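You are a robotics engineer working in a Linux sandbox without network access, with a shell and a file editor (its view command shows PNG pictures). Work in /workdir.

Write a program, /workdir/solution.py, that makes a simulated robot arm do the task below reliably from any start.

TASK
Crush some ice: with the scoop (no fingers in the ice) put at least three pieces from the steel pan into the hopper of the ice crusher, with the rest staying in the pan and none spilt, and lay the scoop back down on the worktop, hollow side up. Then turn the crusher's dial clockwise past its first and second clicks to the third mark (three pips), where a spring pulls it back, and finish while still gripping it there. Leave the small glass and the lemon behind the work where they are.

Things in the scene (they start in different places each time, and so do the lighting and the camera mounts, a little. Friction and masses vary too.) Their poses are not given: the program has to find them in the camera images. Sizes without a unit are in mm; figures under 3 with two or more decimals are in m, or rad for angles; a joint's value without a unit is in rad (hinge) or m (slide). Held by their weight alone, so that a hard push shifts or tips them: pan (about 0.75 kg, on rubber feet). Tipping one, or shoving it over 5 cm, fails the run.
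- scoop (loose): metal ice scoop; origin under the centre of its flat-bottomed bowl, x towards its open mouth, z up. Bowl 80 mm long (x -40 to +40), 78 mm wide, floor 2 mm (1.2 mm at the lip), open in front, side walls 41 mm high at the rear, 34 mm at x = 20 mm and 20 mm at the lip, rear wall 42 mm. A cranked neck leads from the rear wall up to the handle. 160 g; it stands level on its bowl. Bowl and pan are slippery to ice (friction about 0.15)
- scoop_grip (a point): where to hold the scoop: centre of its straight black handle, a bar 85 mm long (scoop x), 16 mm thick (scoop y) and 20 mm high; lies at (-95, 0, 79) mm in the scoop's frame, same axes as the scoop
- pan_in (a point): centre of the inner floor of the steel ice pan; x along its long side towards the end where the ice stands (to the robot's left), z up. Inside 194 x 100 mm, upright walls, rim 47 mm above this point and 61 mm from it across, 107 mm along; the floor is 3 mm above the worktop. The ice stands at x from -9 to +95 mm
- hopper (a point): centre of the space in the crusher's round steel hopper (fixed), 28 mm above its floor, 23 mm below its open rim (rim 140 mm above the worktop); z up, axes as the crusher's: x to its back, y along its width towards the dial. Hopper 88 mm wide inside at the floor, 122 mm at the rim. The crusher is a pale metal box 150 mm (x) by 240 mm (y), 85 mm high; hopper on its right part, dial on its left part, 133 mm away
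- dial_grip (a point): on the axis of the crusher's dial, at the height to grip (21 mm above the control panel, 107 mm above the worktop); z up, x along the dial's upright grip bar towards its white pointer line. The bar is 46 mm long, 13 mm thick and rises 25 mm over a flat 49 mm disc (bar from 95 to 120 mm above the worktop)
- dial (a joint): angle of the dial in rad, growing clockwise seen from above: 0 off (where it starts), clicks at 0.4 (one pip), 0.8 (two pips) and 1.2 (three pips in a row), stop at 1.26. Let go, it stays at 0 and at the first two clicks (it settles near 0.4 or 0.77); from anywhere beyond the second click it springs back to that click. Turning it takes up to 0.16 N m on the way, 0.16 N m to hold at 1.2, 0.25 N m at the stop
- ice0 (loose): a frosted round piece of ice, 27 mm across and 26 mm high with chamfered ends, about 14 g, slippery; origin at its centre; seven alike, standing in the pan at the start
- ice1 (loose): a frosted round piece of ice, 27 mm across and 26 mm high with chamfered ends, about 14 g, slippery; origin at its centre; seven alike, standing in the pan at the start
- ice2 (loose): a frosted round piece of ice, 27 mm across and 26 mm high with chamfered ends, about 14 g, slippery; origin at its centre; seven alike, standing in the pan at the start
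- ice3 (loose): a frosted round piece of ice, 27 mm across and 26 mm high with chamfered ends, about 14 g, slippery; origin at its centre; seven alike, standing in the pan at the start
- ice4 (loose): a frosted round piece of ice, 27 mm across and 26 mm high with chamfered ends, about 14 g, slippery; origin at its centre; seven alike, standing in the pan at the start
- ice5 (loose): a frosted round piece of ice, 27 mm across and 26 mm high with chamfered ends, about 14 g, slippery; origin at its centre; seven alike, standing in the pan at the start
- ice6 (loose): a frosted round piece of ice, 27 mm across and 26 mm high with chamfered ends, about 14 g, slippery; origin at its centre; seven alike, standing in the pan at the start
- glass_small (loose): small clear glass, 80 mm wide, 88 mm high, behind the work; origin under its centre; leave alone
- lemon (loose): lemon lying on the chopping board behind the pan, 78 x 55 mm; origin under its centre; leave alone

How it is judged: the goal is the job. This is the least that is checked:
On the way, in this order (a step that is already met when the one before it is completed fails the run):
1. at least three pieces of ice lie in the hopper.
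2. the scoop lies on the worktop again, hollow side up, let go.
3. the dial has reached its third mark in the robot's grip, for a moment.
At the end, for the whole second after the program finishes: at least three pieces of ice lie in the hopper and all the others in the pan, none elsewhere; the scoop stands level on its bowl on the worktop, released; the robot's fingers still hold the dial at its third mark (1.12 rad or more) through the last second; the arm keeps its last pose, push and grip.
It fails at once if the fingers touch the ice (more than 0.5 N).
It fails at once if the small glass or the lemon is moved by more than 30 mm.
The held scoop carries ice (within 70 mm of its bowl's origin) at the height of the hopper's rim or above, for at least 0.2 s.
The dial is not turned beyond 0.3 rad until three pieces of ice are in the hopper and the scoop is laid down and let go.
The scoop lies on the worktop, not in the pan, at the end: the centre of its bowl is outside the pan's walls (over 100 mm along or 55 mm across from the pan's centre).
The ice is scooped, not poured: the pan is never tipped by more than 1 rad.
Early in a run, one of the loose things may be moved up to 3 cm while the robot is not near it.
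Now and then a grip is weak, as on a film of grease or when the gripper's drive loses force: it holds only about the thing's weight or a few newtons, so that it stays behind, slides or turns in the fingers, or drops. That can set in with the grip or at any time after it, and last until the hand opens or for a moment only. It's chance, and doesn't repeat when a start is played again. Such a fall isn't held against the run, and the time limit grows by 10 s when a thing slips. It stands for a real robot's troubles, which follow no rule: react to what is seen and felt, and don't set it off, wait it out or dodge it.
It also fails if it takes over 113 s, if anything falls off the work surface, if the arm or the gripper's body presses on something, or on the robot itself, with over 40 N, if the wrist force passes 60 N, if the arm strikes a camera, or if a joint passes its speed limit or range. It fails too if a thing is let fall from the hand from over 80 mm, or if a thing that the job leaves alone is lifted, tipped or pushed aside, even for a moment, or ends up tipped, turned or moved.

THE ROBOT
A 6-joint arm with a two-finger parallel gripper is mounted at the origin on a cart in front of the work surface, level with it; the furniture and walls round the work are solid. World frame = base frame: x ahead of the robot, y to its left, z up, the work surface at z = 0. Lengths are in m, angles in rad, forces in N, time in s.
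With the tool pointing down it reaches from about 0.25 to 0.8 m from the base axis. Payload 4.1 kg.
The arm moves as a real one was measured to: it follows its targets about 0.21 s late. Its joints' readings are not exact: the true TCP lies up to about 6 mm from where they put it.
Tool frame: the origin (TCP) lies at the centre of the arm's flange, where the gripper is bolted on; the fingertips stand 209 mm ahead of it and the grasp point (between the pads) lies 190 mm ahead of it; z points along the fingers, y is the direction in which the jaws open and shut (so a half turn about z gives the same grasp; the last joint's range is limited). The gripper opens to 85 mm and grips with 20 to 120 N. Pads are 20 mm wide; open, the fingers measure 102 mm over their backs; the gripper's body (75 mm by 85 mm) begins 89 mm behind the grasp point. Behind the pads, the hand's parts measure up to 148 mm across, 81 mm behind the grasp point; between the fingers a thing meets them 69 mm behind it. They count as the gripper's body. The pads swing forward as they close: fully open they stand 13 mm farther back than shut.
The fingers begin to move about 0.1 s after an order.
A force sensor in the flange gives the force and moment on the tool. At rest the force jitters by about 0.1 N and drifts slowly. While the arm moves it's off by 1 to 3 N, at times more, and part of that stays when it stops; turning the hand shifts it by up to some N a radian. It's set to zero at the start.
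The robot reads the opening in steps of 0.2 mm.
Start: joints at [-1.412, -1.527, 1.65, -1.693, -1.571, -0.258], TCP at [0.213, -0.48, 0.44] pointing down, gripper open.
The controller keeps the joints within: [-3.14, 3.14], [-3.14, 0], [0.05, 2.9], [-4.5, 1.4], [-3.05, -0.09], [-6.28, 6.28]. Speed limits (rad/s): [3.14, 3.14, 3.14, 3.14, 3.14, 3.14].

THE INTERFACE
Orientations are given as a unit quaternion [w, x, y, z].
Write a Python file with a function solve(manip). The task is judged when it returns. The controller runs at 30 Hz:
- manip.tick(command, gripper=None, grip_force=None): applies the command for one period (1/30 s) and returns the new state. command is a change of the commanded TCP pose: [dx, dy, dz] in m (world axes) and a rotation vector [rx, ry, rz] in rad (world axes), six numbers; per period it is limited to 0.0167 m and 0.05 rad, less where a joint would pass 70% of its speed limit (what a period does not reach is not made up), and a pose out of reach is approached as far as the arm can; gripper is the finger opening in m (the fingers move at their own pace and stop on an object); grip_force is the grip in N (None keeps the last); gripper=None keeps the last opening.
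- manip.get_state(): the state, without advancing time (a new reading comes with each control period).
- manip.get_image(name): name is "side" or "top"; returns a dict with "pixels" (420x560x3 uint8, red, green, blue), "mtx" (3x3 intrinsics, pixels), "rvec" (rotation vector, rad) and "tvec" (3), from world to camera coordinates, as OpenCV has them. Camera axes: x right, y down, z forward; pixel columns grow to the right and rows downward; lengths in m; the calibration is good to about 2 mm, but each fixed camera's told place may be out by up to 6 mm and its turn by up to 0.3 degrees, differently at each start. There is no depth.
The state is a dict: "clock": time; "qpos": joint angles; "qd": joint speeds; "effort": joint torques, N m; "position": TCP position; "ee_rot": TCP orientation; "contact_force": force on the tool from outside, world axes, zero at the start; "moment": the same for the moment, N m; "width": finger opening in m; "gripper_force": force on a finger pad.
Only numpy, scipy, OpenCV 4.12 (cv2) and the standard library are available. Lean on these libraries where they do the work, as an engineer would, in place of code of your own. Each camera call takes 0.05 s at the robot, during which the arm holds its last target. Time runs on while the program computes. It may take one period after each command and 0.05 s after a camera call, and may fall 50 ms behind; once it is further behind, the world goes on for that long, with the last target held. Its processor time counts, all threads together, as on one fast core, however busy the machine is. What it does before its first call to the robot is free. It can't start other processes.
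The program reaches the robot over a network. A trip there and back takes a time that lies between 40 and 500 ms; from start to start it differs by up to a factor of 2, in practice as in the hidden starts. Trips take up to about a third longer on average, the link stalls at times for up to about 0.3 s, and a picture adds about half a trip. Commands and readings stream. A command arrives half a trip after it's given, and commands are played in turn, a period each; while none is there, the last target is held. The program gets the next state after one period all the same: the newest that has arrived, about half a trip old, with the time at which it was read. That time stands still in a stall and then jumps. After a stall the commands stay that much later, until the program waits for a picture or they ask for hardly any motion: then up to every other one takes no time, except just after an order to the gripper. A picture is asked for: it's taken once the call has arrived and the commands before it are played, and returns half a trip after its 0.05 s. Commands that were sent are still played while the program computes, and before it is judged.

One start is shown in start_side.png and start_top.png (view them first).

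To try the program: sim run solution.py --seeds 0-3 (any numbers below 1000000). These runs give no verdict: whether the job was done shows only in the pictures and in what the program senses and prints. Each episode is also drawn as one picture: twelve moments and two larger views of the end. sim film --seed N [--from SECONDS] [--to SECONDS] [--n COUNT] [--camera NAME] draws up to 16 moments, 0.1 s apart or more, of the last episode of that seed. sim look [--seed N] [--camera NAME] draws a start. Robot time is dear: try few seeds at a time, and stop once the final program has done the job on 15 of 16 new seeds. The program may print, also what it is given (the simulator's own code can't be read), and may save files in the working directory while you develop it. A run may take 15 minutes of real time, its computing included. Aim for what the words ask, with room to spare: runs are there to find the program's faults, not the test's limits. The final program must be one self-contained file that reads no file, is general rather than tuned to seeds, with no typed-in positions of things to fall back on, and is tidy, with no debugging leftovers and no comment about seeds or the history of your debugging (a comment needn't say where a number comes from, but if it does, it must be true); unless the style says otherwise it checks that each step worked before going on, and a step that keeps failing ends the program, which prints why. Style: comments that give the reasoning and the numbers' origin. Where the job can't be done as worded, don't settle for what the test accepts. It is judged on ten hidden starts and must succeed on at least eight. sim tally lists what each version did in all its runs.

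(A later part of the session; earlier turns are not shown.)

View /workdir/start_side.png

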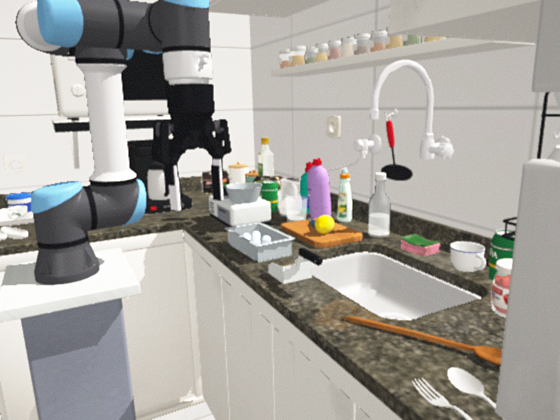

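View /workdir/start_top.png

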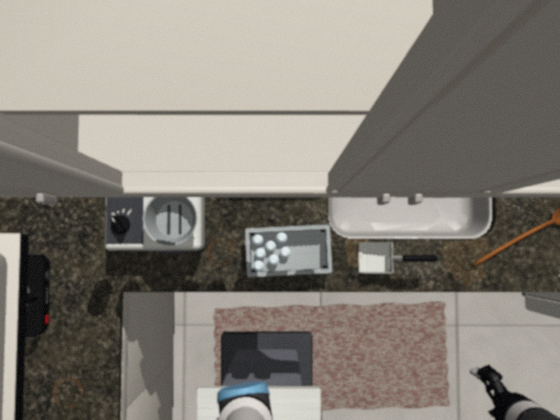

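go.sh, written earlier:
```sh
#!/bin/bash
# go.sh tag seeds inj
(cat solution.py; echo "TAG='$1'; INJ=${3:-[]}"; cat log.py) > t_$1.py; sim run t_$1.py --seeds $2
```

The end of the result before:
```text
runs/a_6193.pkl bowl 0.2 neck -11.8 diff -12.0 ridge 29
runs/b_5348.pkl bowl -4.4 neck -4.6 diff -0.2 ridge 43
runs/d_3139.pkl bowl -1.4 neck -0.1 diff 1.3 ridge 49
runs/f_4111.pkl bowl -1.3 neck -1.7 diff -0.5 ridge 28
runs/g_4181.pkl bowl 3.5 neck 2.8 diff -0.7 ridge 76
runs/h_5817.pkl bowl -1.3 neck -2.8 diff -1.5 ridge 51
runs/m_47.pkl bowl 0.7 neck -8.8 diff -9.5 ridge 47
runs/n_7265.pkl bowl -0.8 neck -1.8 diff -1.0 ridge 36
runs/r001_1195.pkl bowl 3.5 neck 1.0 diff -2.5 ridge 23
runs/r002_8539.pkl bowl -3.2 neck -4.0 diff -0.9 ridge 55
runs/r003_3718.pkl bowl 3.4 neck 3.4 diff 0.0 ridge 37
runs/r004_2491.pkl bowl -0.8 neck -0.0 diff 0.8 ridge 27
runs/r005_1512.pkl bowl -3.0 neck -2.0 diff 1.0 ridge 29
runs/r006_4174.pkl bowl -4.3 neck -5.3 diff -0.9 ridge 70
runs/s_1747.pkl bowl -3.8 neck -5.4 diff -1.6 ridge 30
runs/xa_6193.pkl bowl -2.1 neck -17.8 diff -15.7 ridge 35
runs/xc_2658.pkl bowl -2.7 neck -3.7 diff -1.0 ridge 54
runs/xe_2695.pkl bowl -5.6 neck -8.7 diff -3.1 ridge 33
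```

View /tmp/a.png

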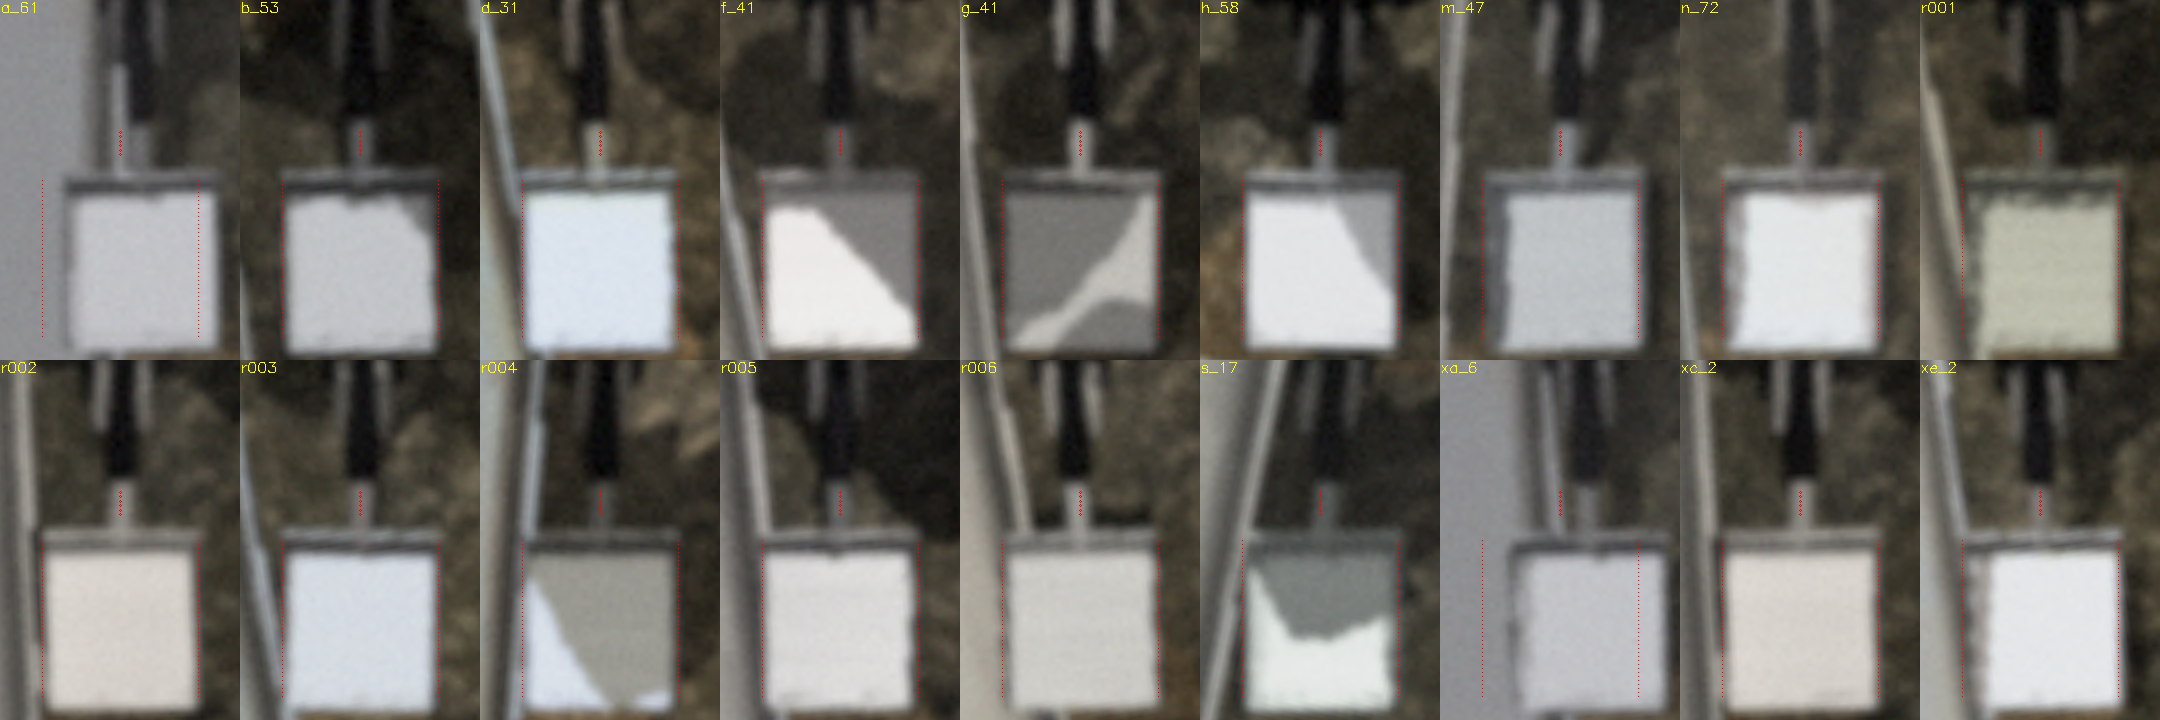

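```bash
cd /workdir && cat -n solution.py | sed -n 1,520p
```

```bash
cd /workdir && cat -n solution.py | sed -n 520,980p
```

```bash
cd /workdir && cat tn.py; cat log.py; cat go.sh; cat show.py; ls runs; sim tally
```

```text
     1	"""Scoop ice from the pan into the crusher, lay the scoop down, and hold the dial at its third mark.
     2	
     3	Everything is located by fitting edge models to the top camera's pictures. Heights and contacts
     4	come from the flange moment. Units are m, rad, N and s.
     5	"""
     6	from collections import deque
     7	
     8	import cv2
     9	import numpy as np
    10	from scipy.ndimage import map_coordinates, shift
    11	from scipy.optimize import approx_fprime
    12	from scipy.spatial.transform import Rotation
    13	
    14	# ---- From the task description ----
    15	PAN_FLOOR, PAN_RIM = 0.003, 0.050            # heights above the worktop
    16	PAN_IN = np.array([0.097, 0.050])            # half sizes inside
    17	PAN_OUT = np.array([0.107, 0.061])           # half sizes over the rim
    18	HOPPER_FLOOR, HOPPER_RIM = 0.089, 0.140
    19	PANEL_Z, DISC_Z = 0.086, 0.095               # the control panel and the top of the dial's disc
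    20	LIP = np.array([0.040, 0.0, 0.0])            # LIP, GRIP and the bowl's corners are in the scoop's frame
    21	GRIP = np.array([-0.095, 0.0, 0.079])
    22	BOWL = np.array([[x, y, z] for y in (-0.039, 0.039)
    23	                 for x, z in ((0.04, 0), (0.04, 0.02), (0.02, 0.034), (-0.04, 0.042), (-0.04, 0))])
    24	PIECES, PIECES_WANTED = 7, 3
    25	SECOND_CLICK, THIRD_MARK = 0.77, 1.2
    26	GRASP_DEPTH, TIP = 0.190, 0.019              # flange to grasp point, grasp point to fingertips
    27	DT = 1 / 30
    28	
    29	# ---- The crusher's face, measured in top views; origin on the hopper's axis ----
    30	DIAL_XY = np.array([-0.014, 0.132])
    31	PANEL_X, PANEL_Y = 0.0575, (0.0775, 0.168)
    32	SLOT_X, SLOT_Y, SLOT_HALF_WIDTH = 0.033, 0.014, 0.003
    33	DIAL_OFF_YAW = 0.62                          # direction of the bar at "off", measured by feeling for the stops
    34	
    35	# Where things are searched for: the worktop within the arm's reach (x from, x to, y from, y to).
    36	REACH = (0.30, 0.72, -0.65, 0.60)
    37	
    38	
    39	class Failure(Exception):
    40	    """A step that could not be done; the message says why."""
    41	
    42	
    43	class Slip(Exception):
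    44	    """The thing in the hand is not where it was gripped; the message says how that showed."""
    45	
    46	
    47	# ======================================== Geometry ========================================
    48	
    49	def pose(xyz=(0, 0, 0), yaw=0.0, pitch=0.0):
    50	    """4x4 pose. A positive pitch lowers the frame's x axis (the scoop's mouth)."""
    51	    T = np.eye(4)
    52	    T[:3, :3] = Rotation.from_euler("ZY", [yaw, pitch]).as_matrix()
    53	    T[:3, 3] = xyz
    54	    return T
    55	
    56	
    57	def flat(p):
    58	    """Pose on the worktop from (x, y, yaw)."""
    59	    return pose((p[0], p[1], 0), p[2])
    60	
    61	
    62	def up(height):
    63	    return pose((0, 0, height))
    64	
    65	
    66	def apply(T, points):
    67	    return np.asarray(points, float) @ T[:3, :3].T + T[:3, 3]
    68	
    69	
    70	def yaw_of(T):
    71	    return np.arctan2(T[1, 0], T[0, 0])
    72	
    73	
    74	def pitch_of(T):
    75	    return -np.arcsin(T[2, 0])
    76	
    77	
    78	def unit(v):
    79	    return v / (np.linalg.norm(v, axis=-1, keepdims=True) + 1e-9)
    80	
    81	
    82	inv = np.linalg.inv
    83	
    84	
    85	# ========================================= Vision =========================================
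    86	
    87	def sample(picture, uv):
    88	    uv = uv.astype(np.float32)
    89	    return cv2.remap(picture, uv[..., 0], uv[..., 1], cv2.INTER_LINEAR, borderMode=cv2.BORDER_REPLICATE)
    90	
    91	
    92	class View:
    93	    """One picture, with its camera model."""
    94	
    95	    def __init__(self, image):
    96	        self.rgb = image["pixels"].astype(np.float32)
    97	        self.grey = cv2.GaussianBlur(self.rgb.mean(axis=2), (0, 0), 0.5)
    98	        self.light = np.log(self.grey + 15)              # differences of this are contrasts
    99	        slope = np.dstack(np.gradient(cv2.GaussianBlur(self.grey, (0, 0), 0.7))[::-1])
   100	        self.direction = slope / (np.linalg.norm(slope, axis=2, keepdims=True) + 5)
   101	        self.K = np.asarray(image["mtx"])
   102	        self.R = cv2.Rodrigues(np.asarray(image["rvec"], float))[0]
   103	        self.t = np.asarray(image["tvec"], float).ravel()
   104	
   105	    def eye(self):
   106	        return -self.R.T @ self.t
   107	
   108	    def project(self, points):
   109	        q = (points @ self.R.T + self.t) @ self.K.T
   110	        return q[..., :2] / q[..., 2:]
   111	
   112	    def plan(self, picture, T, xs, ys):
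   113	        """The picture resampled on the xy plane of pose T; rows follow xs, columns ys."""
   114	        X, Y = np.meshgrid(xs, ys, indexing="ij")
   115	        return sample(picture, self.project(apply(T, np.dstack([X, Y, np.zeros_like(X)]))))
   116	
   117	
   118	# ---- Things standing on the worktop ----
   119	# A model is an array of short 3D edges (n, 2, 3), each with the brighter side on its left from above.
   120	
   121	def edges(corners, closed=False, step=0.005):
   122	    corners = np.asarray(corners, float)
   123	    if closed:
   124	        corners = np.vstack([corners, corners[:1]])
   125	    parts = []
   126	    for a, b in zip(corners[:-1], corners[1:]):
   127	        line = np.linspace(a, b, max(1, round(np.linalg.norm(b - a) / step)) + 1)
   128	        parts.append(np.stack([line[:-1], line[1:]], axis=1))
   129	    return np.concatenate(parts)
   130	
   131	
   132	def ring(centre, radius, z, bright=True):
   133	    a = np.linspace(0, 2 * np.pi if bright else -2 * np.pi, round(radius * 1200), endpoint=False)
   134	    return edges(np.c_[centre[0] + radius * np.cos(a), centre[1] + radius * np.sin(a), np.full(len(a), z)], True)
   135	
   136	
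   137	def dark_bar(x0, x1, y, half_width, z):
   138	    return np.concatenate([edges([(x0, y + half_width, z), (x1, y + half_width, z)]),
   139	                           edges([(x1, y - half_width, z), (x0, y - half_width, z)])])
   140	
   141	
   142	PAN_MODEL = edges([(*(PAN_OUT * s), PAN_RIM) for s in ((1, 1), (-1, 1), (-1, -1), (1, -1))], closed=True)
   143	HOPPER_MODEL = ring((0, 0), 0.045, HOPPER_FLOOR)
   144	CRUSHER_MODEL = np.concatenate([
   145	    edges([(PANEL_X, PANEL_Y[1], PANEL_Z), (PANEL_X, PANEL_Y[0], PANEL_Z),
   146	           (-PANEL_X, PANEL_Y[0], PANEL_Z), (-PANEL_X, PANEL_Y[1], PANEL_Z)]),
   147	    edges([(-0.075, 0.160, 0.08), (-0.075, -0.050, 0.08)]),              # the box's front edge
   148	    dark_bar(-SLOT_X, SLOT_X, SLOT_Y, SLOT_HALF_WIDTH, HOPPER_FLOOR),
   149	    dark_bar(-SLOT_X, SLOT_X, -SLOT_Y, SLOT_HALF_WIDTH, HOPPER_FLOOR),
   150	    HOPPER_MODEL,
   151	    ring(DIAL_XY, 0.0245, DISC_Z, bright=False)])
   152	# With the light, a side of the bowl shows as the floor's edge or the wall's top: the model lies in between.
   153	# The rear wall and the handle are less sharp, and serve only to tell the scoop from other pale things.
   154	BOWL_MODEL = edges([(-0.032, -0.038, 0.015), (0.040, -0.038, 0.002), (0.040, 0.038, 0.002), (-0.032, 0.038, 0.015)])
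   155	SCOOP_MODEL = np.concatenate([BOWL_MODEL, edges([(-0.040, 0.038, 0.015), (-0.040, -0.038, 0.015)]),
   156	                              dark_bar(-0.130, -0.058, 0, 0.008, 0.084)])
   157	
   158	
   159	def search(view, model, z, yaws, region=REACH, res=0.003):
   160	    """Coarse (x, y, yaw): correlates edge directions, so that the lighting hardly matters."""
   161	    xs, ys = np.arange(region[0], region[1], res), np.arange(region[2], region[3], res)
   162	    g = np.dstack(np.gradient(cv2.GaussianBlur(view.plan(view.light, up(z), xs, ys), (0, 0), 1.0)))
   163	    g /= np.linalg.norm(g, axis=2, keepdims=True) + 0.08
   164	    best = (-np.inf, None)
   165	    for yaw in yaws:
   166	        e = apply(pose(yaw=yaw), model)[..., :2]
   167	        along = e[:, 1] - e[:, 0]
   168	        cell = np.round(e.mean(axis=1) / res).astype(int)
   169	        low = np.minimum(cell.min(axis=0), 0)
   170	        kernel = np.zeros((*(np.maximum(cell.max(axis=0), 0) - low + 1), 2), np.float32)
   171	        np.add.at(kernel, tuple((cell - low).T), np.c_[-along[:, 1], along[:, 0]])
   172	        score = sum(cv2.filter2D(g[..., k], -1, kernel[..., k], anchor=(-int(low[1]), -int(low[0])),
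   173	                                 borderType=cv2.BORDER_CONSTANT) for k in (0, 1))
   174	        i, j = np.unravel_index(score.argmax(), score.shape)
   175	        if score[i, j] > best[0]:
   176	            best = (score[i, j], np.array([xs[i], ys[j], yaw]))
   177	    return best[1]
   178	
   179	
   180	def refine(view, model, to_pose, p, reaches=(3.0, 2.0, 1.5), slack=0.4):
   181	    """Pulls the model onto edges within `reaches` pixels; misses well over `slack` pixels count as outliers.
   182	
   183	    Returns the parameters p of its pose and the share of its edges that fit."""
   184	    for reach in reaches:
   185	        uv = view.project(apply(to_pose(p), model))
   186	        mid, normal = uv.mean(axis=1), unit(uv[:, 1] - uv[:, 0])[:, ::-1] * (1, -1)
   187	        s = np.arange(-reach - 0.5, reach + 0.51, 0.125)
   188	        at = mid[:, None] + s[None, :, None] * normal[:, None]
   189	        profile = map_coordinates(view.grey, [at[..., 1], at[..., 0]], order=1, mode="nearest")
   190	        slope = profile[:, 8:] - profile[:, :-8]                 # grey levels per pixel
   191	        peak = slope.max(axis=1)
   192	        crest = np.maximum(slope - 0.6 * peak[:, None], 0) + 1e-9
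   193	        found = mid + normal * (crest @ s[4:-4] / crest.sum(axis=1))[:, None]
   194	        weight = np.clip((peak - 3) / 12, 0, 1)                  # the pixel noise is about 2.5 levels
   195	
   196	        def miss(q):
   197	            return ((view.project(apply(to_pose(q), model.mean(axis=1))) - found) * normal).sum(axis=1)
   198	
   199	        # Reweighted least squares (Cauchy); over a few pixels the misses are linear in p.
   200	        J, r, change = approx_fprime(p, miss, 1e-5), miss(p), np.zeros(len(p))
   201	        for _ in range(15):
   202	            w = weight / np.hypot(1, (r + J @ change) / slack)
   203	            change = np.linalg.lstsq(J * w[:, None], -r * w)[0]
   204	        p = p + change
   205	    return p, np.mean((weight > 0.2) & (np.abs(miss(p)) < max(slack, 0.8)))
   206	
   207	
   208	def found(name, fit, least):
   209	    """The fitted pose, if enough of the model fits (the wall cabinet or the hand may hide part)."""
   210	    p, share = fit
   211	    if share < least:
   212	        raise Failure(f"cannot make out the {name}: {share:.0%} of its outline fits")
   213	    return flat(p)
   214	
   215	
   216	def find_pan(view):
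   217	    """The pan's x axis points to the robot's left, where the ice is."""
   218	    p = search(view, PAN_MODEL, PAN_RIM, np.pi / 2 + np.arange(-0.48, 0.49, 0.06))
   219	    return found("pan", refine(view, PAN_MODEL, flat, p), 0.4)
   220	
   221	
   222	def find_crusher(view):
   223	    p = search(view, CRUSHER_MODEL, PANEL_Z, np.arange(-0.45, 0.46, 0.05))
   224	    return found("crusher", refine(view, CRUSHER_MODEL, flat, p), 0.4)
   225	
   226	
   227	def find_scoop(view, near=None):
   228	    """The scoop standing on the worktop, its mouth to the robot's left; within 20 cm of `near` if given."""
   229	    region = REACH if near is None else np.repeat(near[:2, 3], 2) + (-0.12, 0.12, -0.20, 0.12)
   230	    p = search(view, SCOOP_MODEL, 0.01, np.pi / 2 + np.arange(-0.8, 0.81, 0.08), region)
   231	    return found("scoop", refine(view, BOWL_MODEL, flat, p, (5.0, 3.0, 2.5, 2.0), slack=1.0), 0.4)
   232	
   233	
   234	# ---- The scoop in any attitude: in the hand, or after a fall ----
   235	
   236	BOWL_WIRE = np.concatenate([edges(BOWL[:5], True, 0.012), edges(BOWL[5:], True, 0.012)]
   237	                           + [edges(BOWL[[k, k + 5]], step=0.008) for k in (0, 3, 4)])
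   238	
   239	
   240	def scoop_poses(p):
   241	    """Poses from rows of (x, y, z of the handle's centre, yaw, pitch, roll)."""
   242	    T = np.tile(np.eye(4), (len(p), 1, 1))
   243	    T[:, :3, :3] = Rotation.from_euler("ZYX", p[:, 3:]).as_matrix()
   244	    T[:, :3, 3] = p[:, :3] - T[:, :3, :3] @ GRIP
   245	    return T
   246	
   247	
   248	def scoop_score(view, poses):
   249	    """How well each pose explains the picture: a black handle of the right size and a pale, edged bowl."""
   250	    def seen(points):
   251	        return view.project(points @ poses[:, :3, :3].transpose(0, 2, 1) + poses[:, None, :3, 3])
   252	
   253	    def light(uv):
   254	        return sample(view.light, uv)
   255	
   256	    axis = seen(GRIP + np.outer(np.linspace(-0.040, 0.034, 8), (1, 0, 0)))
   257	    pixels_per_m = view.K[0, 0] / (poses[:, :3, 3] @ view.R.T + view.t)[:, 2, None, None]
   258	    along = unit(axis[:, -1:] - axis[:, :1]) * pixels_per_m
   259	    across = along[..., ::-1] * (1, -1)
   260	    core = np.max([light(axis + k * across) for k in (-0.004, 0, 0.004)], axis=0)
   261	    flanks = np.minimum(light(axis + 0.014 * across), light(axis - 0.014 * across)) - core
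   262	    ends = light(axis[:, [0, -1]] + along * np.array([[-0.013], [0.013]])) - core[:, [0, -1]]
   263	    black = np.clip(np.log(50 + 15) - core, -0.3, 0.3)           # the handle is darker than grey level 50
   264	    handle = (np.clip(flanks, -0.2, 0.5) + black).mean(axis=1) + 0.4 * np.clip(ends, 0, 0.5).mean(axis=1)
   265	
   266	    a, b = seen(BOWL_WIRE[:, 0]), seen(BOWL_WIRE[:, 1])
   267	    g, t = sample(view.direction, (a + b) / 2), unit(b - a)
   268	    edged = np.abs(g[..., 0] * t[..., 1] - g[..., 1] * t[..., 0]) - np.abs((g * t).sum(axis=-1))
   269	    pale = np.clip(light(seen(0.6 * BOWL)) - np.log(85 + 15), -0.5, 0)   # the bowl is lighter than level 85
   270	    return handle + edged.mean(axis=1) + pale.mean(axis=1)
   271	
   272	
   273	def polish(score, p, spread):
   274	    """Maximises a score of rows of parameters by sampling ever more closely round the best so far."""
   275	    rng = np.random.default_rng(0)
   276	    for scale in np.geomspace(1, 0.12, 7):
   277	        trials = np.vstack([p, p + scale * np.array(spread) * rng.standard_normal((250, len(p)))])
   278	        scores = score(trials)
   279	        p = trials[scores.argmax()]
   280	    return p, scores.max()
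   281	
   282	
   283	def camera_mismatch(side, scoop):
   284	    """The change to the side camera's tvec that makes it agree with the top camera about `scoop`."""
   285	    def score(p):
   286	        poses = np.tile(scoop, (len(p), 1, 1))
   287	        poses[:, :3, 3] += p @ side.R[:2]
   288	        return scoop_score(side, poses)
   289	
   290	    return np.r_[polish(score, np.zeros(2), (0.009, 0.009))[0], 0]
   291	
   292	
   293	def dark_bars(top, region, count=7, res=0.003):
   294	    """The places most like the handle, as (point at the handle's usual height, direction)."""
   295	    xs, ys = np.arange(*region[:2], res), np.arange(*region[2:], res)
   296	    plan = top.plan(top.light, up(GRIP[2]), xs, ys)
   297	    u, v = np.mgrid[-14:15, -14:15] * res
   298	    yaws, maps = np.arange(0, np.pi, np.pi / 24), []
   299	    for yaw in yaws:
   300	        along, across = u * np.cos(yaw) + v * np.sin(yaw), v * np.cos(yaw) - u * np.sin(yaw)
   301	        strips = [(np.abs(along) < 0.032) & (np.abs(across - k) < 0.004) for k in (0, -0.015, 0.015)]
   302	        core, left, right = (cv2.filter2D(plan, -1, strip / strip.sum()) for strip in strips)
   303	        maps.append(np.minimum(np.minimum(left, right) - core, 0.6) - core)
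   304	    best, bars = np.max(maps, axis=0), []
   305	    best[np.max(np.array(maps) + plan, axis=0) < 0.15] = -np.inf       # dark all round: a shadow or the arm
   306	    for _ in range(count):
   307	        i, j = np.unravel_index(best.argmax(), best.shape)
   308	        bars.append((np.array([xs[i], ys[j], GRIP[2]]), yaws[np.argmax([m[i, j] for m in maps])]))
   309	        best[max(i - 8, 0):i + 9, max(j - 8, 0):j + 9] = -np.inf
   310	    return bars
   311	
   312	
   313	def find_fallen_scoop(top, side, region):
   314	    """Pose of a scoop lying anyhow, hollow side more or less up."""
   315	    def score(p):
   316	        poses = scoop_poses(p)
   317	        return scoop_score(top, poses) + scoop_score(side, poses)
   318	
   319	    # The top view fixes the ray on which the handle lies; the side view picks the height on it.
   320	    z, pitch, slide = (g.ravel() for g in np.meshgrid(
   321	        np.arange(0.025, 0.24, 0.009), np.arange(-0.75, 0.91, 0.15), (-0.016, -0.008, 0, 0.008, 0.016)))
   322	    starts = []
   323	    for point, direction in dark_bars(top, region):
   324	        for yaw in (direction, direction - np.pi):
   325	            ray = point + np.outer(slide, (np.cos(yaw), np.sin(yaw), 0)) - top.eye()
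   326	            p = np.c_[top.eye() + ray * ((z - top.eye()[2]) / ray[:, 2])[:, None], yaw + 0 * z, pitch, 0 * z]
   327	            scores = score(p)
   328	            starts += [(scores[k], p[k]) for k in np.argsort(scores)[-2:]]
   329	    starts.sort(key=lambda start: -start[0])
   330	    p, best = max((polish(score, p, (0.004, 0.005, 0.005, 0.06, 0.08, 0.15)) for _, p in starts[:4]),
   331	                  key=lambda fit: fit[1])
   332	    if best < 1.3:
   333	        raise Failure("cannot find the fallen scoop")
   334	    return scoop_poses(p[None])[0]
   335	
   336	
   337	def find_held_scoop(views, expected):
   338	    """Pose of the scoop relative to `expected`; between the pads it can only slide and pitch.
   339	
   340	    Also returns by how much that pose outscores the best one that has not turned."""
   341	    def relative(p):
   342	        none = np.zeros(len(p))
   343	        return scoop_poses(np.c_[GRIP[0] + p[:, 0], none, GRIP[2] + p[:, 1], none, p[:, 2], none])
   344	
   345	    def score(p):
   346	        slid = (p[:, 0] / 0.04) ** 2 + (p[:, 1] / 0.02) ** 2     # beyond these the pads would lose the handle
   347	        return sum(scoop_score(view, expected @ relative(p)) for view in views) - 0.3 * slid
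   348	
   349	    grid = np.stack(np.meshgrid(np.arange(-0.03, 0.031, 0.005), (-0.012, -0.006, 0, 0.006),
   350	                                np.arange(-0.6, 1.3, 0.06)), axis=-1).reshape(-1, 3)
   351	    scores = score(grid)
   352	    p, _ = polish(score, grid[scores.argmax()], (0.003, 0.003, 0.04))
   353	    return relative(p[None])[0], scores.max() - scores[grid[:, 2] < 0.2].max()
   354	
   355	
   356	# ---- Ice ----
   357	
   358	def roundness(plan):
   359	    """Near 1 on a piece of ice in a plan of 1 mm cells: all round, its flank is darker than its top,
   360	    or the steel beside it is less blue-green."""
   361	    light = plan.mean(axis=2)
   362	    tint = cv2.GaussianBlur(plan[..., 1] - plan[..., 0], (0, 0), 1.5)
   363	    votes = []
   364	    for a in np.linspace(0, 2 * np.pi, 16, endpoint=False):
   365	        def at(picture, r):
   366	            return shift(picture, (-r * np.cos(a), -r * np.sin(a)), order=0, mode="nearest")
   367	        darker = at(light, 5) - np.minimum(at(light, 10), at(light, 13))
   368	        votes.append(np.tanh((darker + np.maximum(at(tint, 7) - at(tint, 16), 0)) / 8))
   369	    return cv2.GaussianBlur(np.mean(votes, axis=0) - 0.5 * np.std(votes, axis=0), (0, 0), 1.5)
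   370	
   371	
   372	def ice_plan(view, T, half_sizes):
   373	    xs, ys = (np.arange(-h, h, 0.001) for h in half_sizes)
   374	    return cv2.GaussianBlur(view.plan(view.rgb, T, xs, ys), (0, 0), 1.3), *np.meshgrid(xs, ys, indexing="ij")
   375	
   376	
   377	def peaks(score, X, Y, least):
   378	    """Places of the pieces; two centres are never much nearer than the 27 mm of a piece."""
   379	    places = []
   380	    while score.max() > least:
   381	        k = np.unravel_index(score.argmax(), score.shape)
   382	        places.append((X[k], Y[k]))
   383	        score = np.where(np.hypot(X - X[k], Y - Y[k]) < 0.0235, 0, score)
   384	    return places
   385	
   386	
   387	def ice_in_pan(view, pan):
   388	    plan, X, Y = ice_plan(view, pan @ up(0.022), PAN_OUT)
   389	    inside = (np.abs(X) < PAN_IN[0] - 0.011) & (np.abs(Y) < PAN_IN[1] - 0.011)
   390	    return peaks(roundness(plan) * inside, X, Y, 0.8)
   391	
   392	
   393	def ice_in_hopper(view, empty_view, crusher):
   394	    """The slots make the bare floor look round in places, so a piece must also be new to the picture."""
   395	    (plan, X, Y), (empty, _, _) = (ice_plan(v, crusher @ up(0.108), (0.062, 0.062)) for v in (view, empty_view))
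   396	    change = np.log((plan + 10) / (empty + 10))
   397	    change -= np.median(change, axis=(0, 1))                     # the exposure shifts as the arm comes into view
   398	    greener = cv2.GaussianBlur(change[..., 1] - change[..., 0], (0, 0), 2) / 0.025
   399	    lighter = change.mean(axis=2) / 0.05
   400	    # A shadow darkens the floor too, so darker counts for less than lighter or greener.
   401	    new = np.max([np.clip(greener, 0, 1), np.clip(lighter, 0, 1), 0.5 * np.clip(-lighter, 0, 1)], axis=0)
   402	    new = cv2.GaussianBlur(new, (0, 0), 4)
   403	    return peaks(roundness(plan) * new * (np.hypot(X, Y) < 0.045), X, Y, 0.45)
   404	
   405	
   406	def hidden_places(view, crusher):
   407	    """How many of the some ten places for ice on the hopper's floor the wall cabinet hides."""
   408	    _, share = refine(view, HOPPER_MODEL, lambda p: crusher @ pose((*p, 0)), np.zeros(2), (1.5,))
   409	    return round(10 * (1 - share))
   410	
   411	
   412	# ========================================= Motion =========================================
   413	
   414	HAND_MOMENT = 1.72                           # measured: N m of the hand's own weight when it points level
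   415	DOWN = np.diag([-1.0, 1.0, -1.0, 1.0])       # hand pointing down, jaws across the x axis
   416	
   417	
   418	class Arm:
   419	    """Streams smooth moves and keeps the commanded pose of the grasp point in `target`."""
   420	
   421	    def __init__(self, manip):
   422	        self.manip = manip
   423	        self.state = manip.get_state()
   424	        self.target = self.measured()
   425	        self.moments = deque([self.state["moment"]], maxlen=8)
   426	        self.grip = 0.0                      # force of the grip being watched, 0 for none
   427	
   428	    def measured(self):
   429	        T = np.eye(4)
   430	        T[:3, :3] = Rotation.from_quat(self.state["ee_rot"], scalar_first=True).as_matrix()
   431	        T[:3, 3] = self.state["position"]
   432	        return T @ up(GRASP_DEPTH)
   433	
   434	    def moment(self, readings=3):
   435	        """Mean flange moment less the hand's weight. Over its long lever it is a far steadier
   436	        measure of contact than the force reading: 0.01 N m is about 0.05 N."""
   437	        return np.mean(list(self.moments)[-readings:], axis=0)
   438	
   439	    def holds(self):
   440	        return self.state["width"] > 0.004
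   441	
   442	    def step(self, T, **order):
   443	        """One period. Raises Slip if a watched grip has lost its force or its object."""
   444	        old, new = self.target @ up(-GRASP_DEPTH), T @ up(-GRASP_DEPTH)
   445	        turn = Rotation.from_matrix(new[:3, :3] @ old[:3, :3].T).as_rotvec()
   446	        self.state = self.manip.tick(np.r_[new[:3, 3] - old[:3, 3], turn], **order)
   447	        self.target = T
   448	        self.moments.append(self.state["moment"] - np.cross(self.measured()[:3, 2], (0, 0, -HAND_MOMENT)))
   449	        if self.grip and not self.holds():
   450	            raise Slip("the hand is empty")
   451	        if self.state["gripper_force"] < 0.75 * self.grip:
   452	            raise Slip("the grip has lost its force")
   453	
   454	    def wait(self, seconds):
   455	        for _ in range(round(seconds / DT)):
   456	            self.step(self.target)
   457	
   458	    def move(self, goal, frame=np.eye(4), speed=0.3, spin=0.9, guard=None):
   459	        """Takes `frame` (fixed to the hand) straight to `goal`, at no more than `speed` and `spin`.
   460	
   461	        With `guard`, a change of the moment by that many N m is a collision and raises Slip."""
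   462	        start, before = self.target @ frame, self.moment()
   463	        travel = goal[:3, 3] - start[:3, 3]
   464	        turn = Rotation.from_matrix(goal[:3, :3] @ start[:3, :3].T).as_rotvec()
   465	        length, angle = np.linalg.norm(travel), np.linalg.norm(turn)
   466	        # What the controller clips (over 0.5 m/s at the flange) is lost, so the flange is kept below that.
   467	        flange_path = length + angle * np.linalg.norm(frame[:3, 3] + (0, 0, GRASP_DEPTH))
   468	        n = int(np.ceil(1.5 * max(length / speed, angle / spin, flange_path / 0.48, 0.2) / DT))
   469	        for k in range(1, n + 1):
   470	            s = (k / n) ** 2 * (3 - 2 * k / n)               # smooth step: its peak rate is 1.5
   471	            T = np.eye(4)
   472	            T[:3, :3] = Rotation.from_rotvec(s * turn).as_matrix() @ start[:3, :3]
   473	            T[:3, 3] = start[:3, 3] + s * travel
   474	            self.step(T @ inv(frame))
   475	            if guard and np.linalg.norm(self.moment() - before) > guard:
   476	                raise Slip("the scoop has met something where it should be clear")
   477	
   478	    def rise_to(self, z, speed=0.3):
   479	        if self.target[2, 3] < z:
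   480	            self.move(up(z - self.target[2, 3]) @ self.target, speed=speed)
   481	
   482	    def settle(self):
   483	        """Waits for the readings to catch up with the commands."""
   484	        for _ in range(round(2.5 / DT)):
   485	            self.step(self.target)
   486	            miss = np.linalg.norm(self.measured()[:3, 3] - self.target[:3, 3])
   487	            if miss < 0.001 and np.abs(self.state["qd"]).max() < 0.012:
   488	                return
   489	        if miss > 0.005:
   490	            raise Failure("the arm does not reach its target")
   491	
   492	    def touch(self, depth, speed):
   493	        """Lowers the held scoop until it touches. Returns the hand's pose at that instant, or None."""
   494	        side = self.target[:3, 1]
   495	        free = self.moment(8) @ side
   496	        for _ in range(round(depth / speed / DT)):
   497	            self.step(up(-speed * DT) @ self.target)
   498	            press = abs(self.moment(2) @ side - free)
   499	            if press > 0.08:
   500	                return up(press / 300) @ self.measured()     # measured: the grip yields 1 mm per 0.3 N m
   501	        return None
   502	
   503	    def open(self, width):
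   504	        self.grip = 0.0
   505	        self.step(self.target, gripper=width)
   506	        for _ in range(round(2.5 / DT)):
   507	            if abs(self.state["width"] - width) < 0.003:
   508	                return
   509	            self.step(self.target)
   510	        raise Failure("the hand does not open")
   511	
   512	    def close(self, force):
   513	        """Shuts the hand, and from then on watches the grip."""
   514	        self.step(self.target, gripper=0.0, grip_force=force)
   515	        for _ in range(round(2 / DT)):
   516	            if self.state["gripper_force"] > 0.8 * force:
   517	                break
   518	            self.step(self.target)
   519	        self.grip = force
   520	        self.wait(0.2)
```

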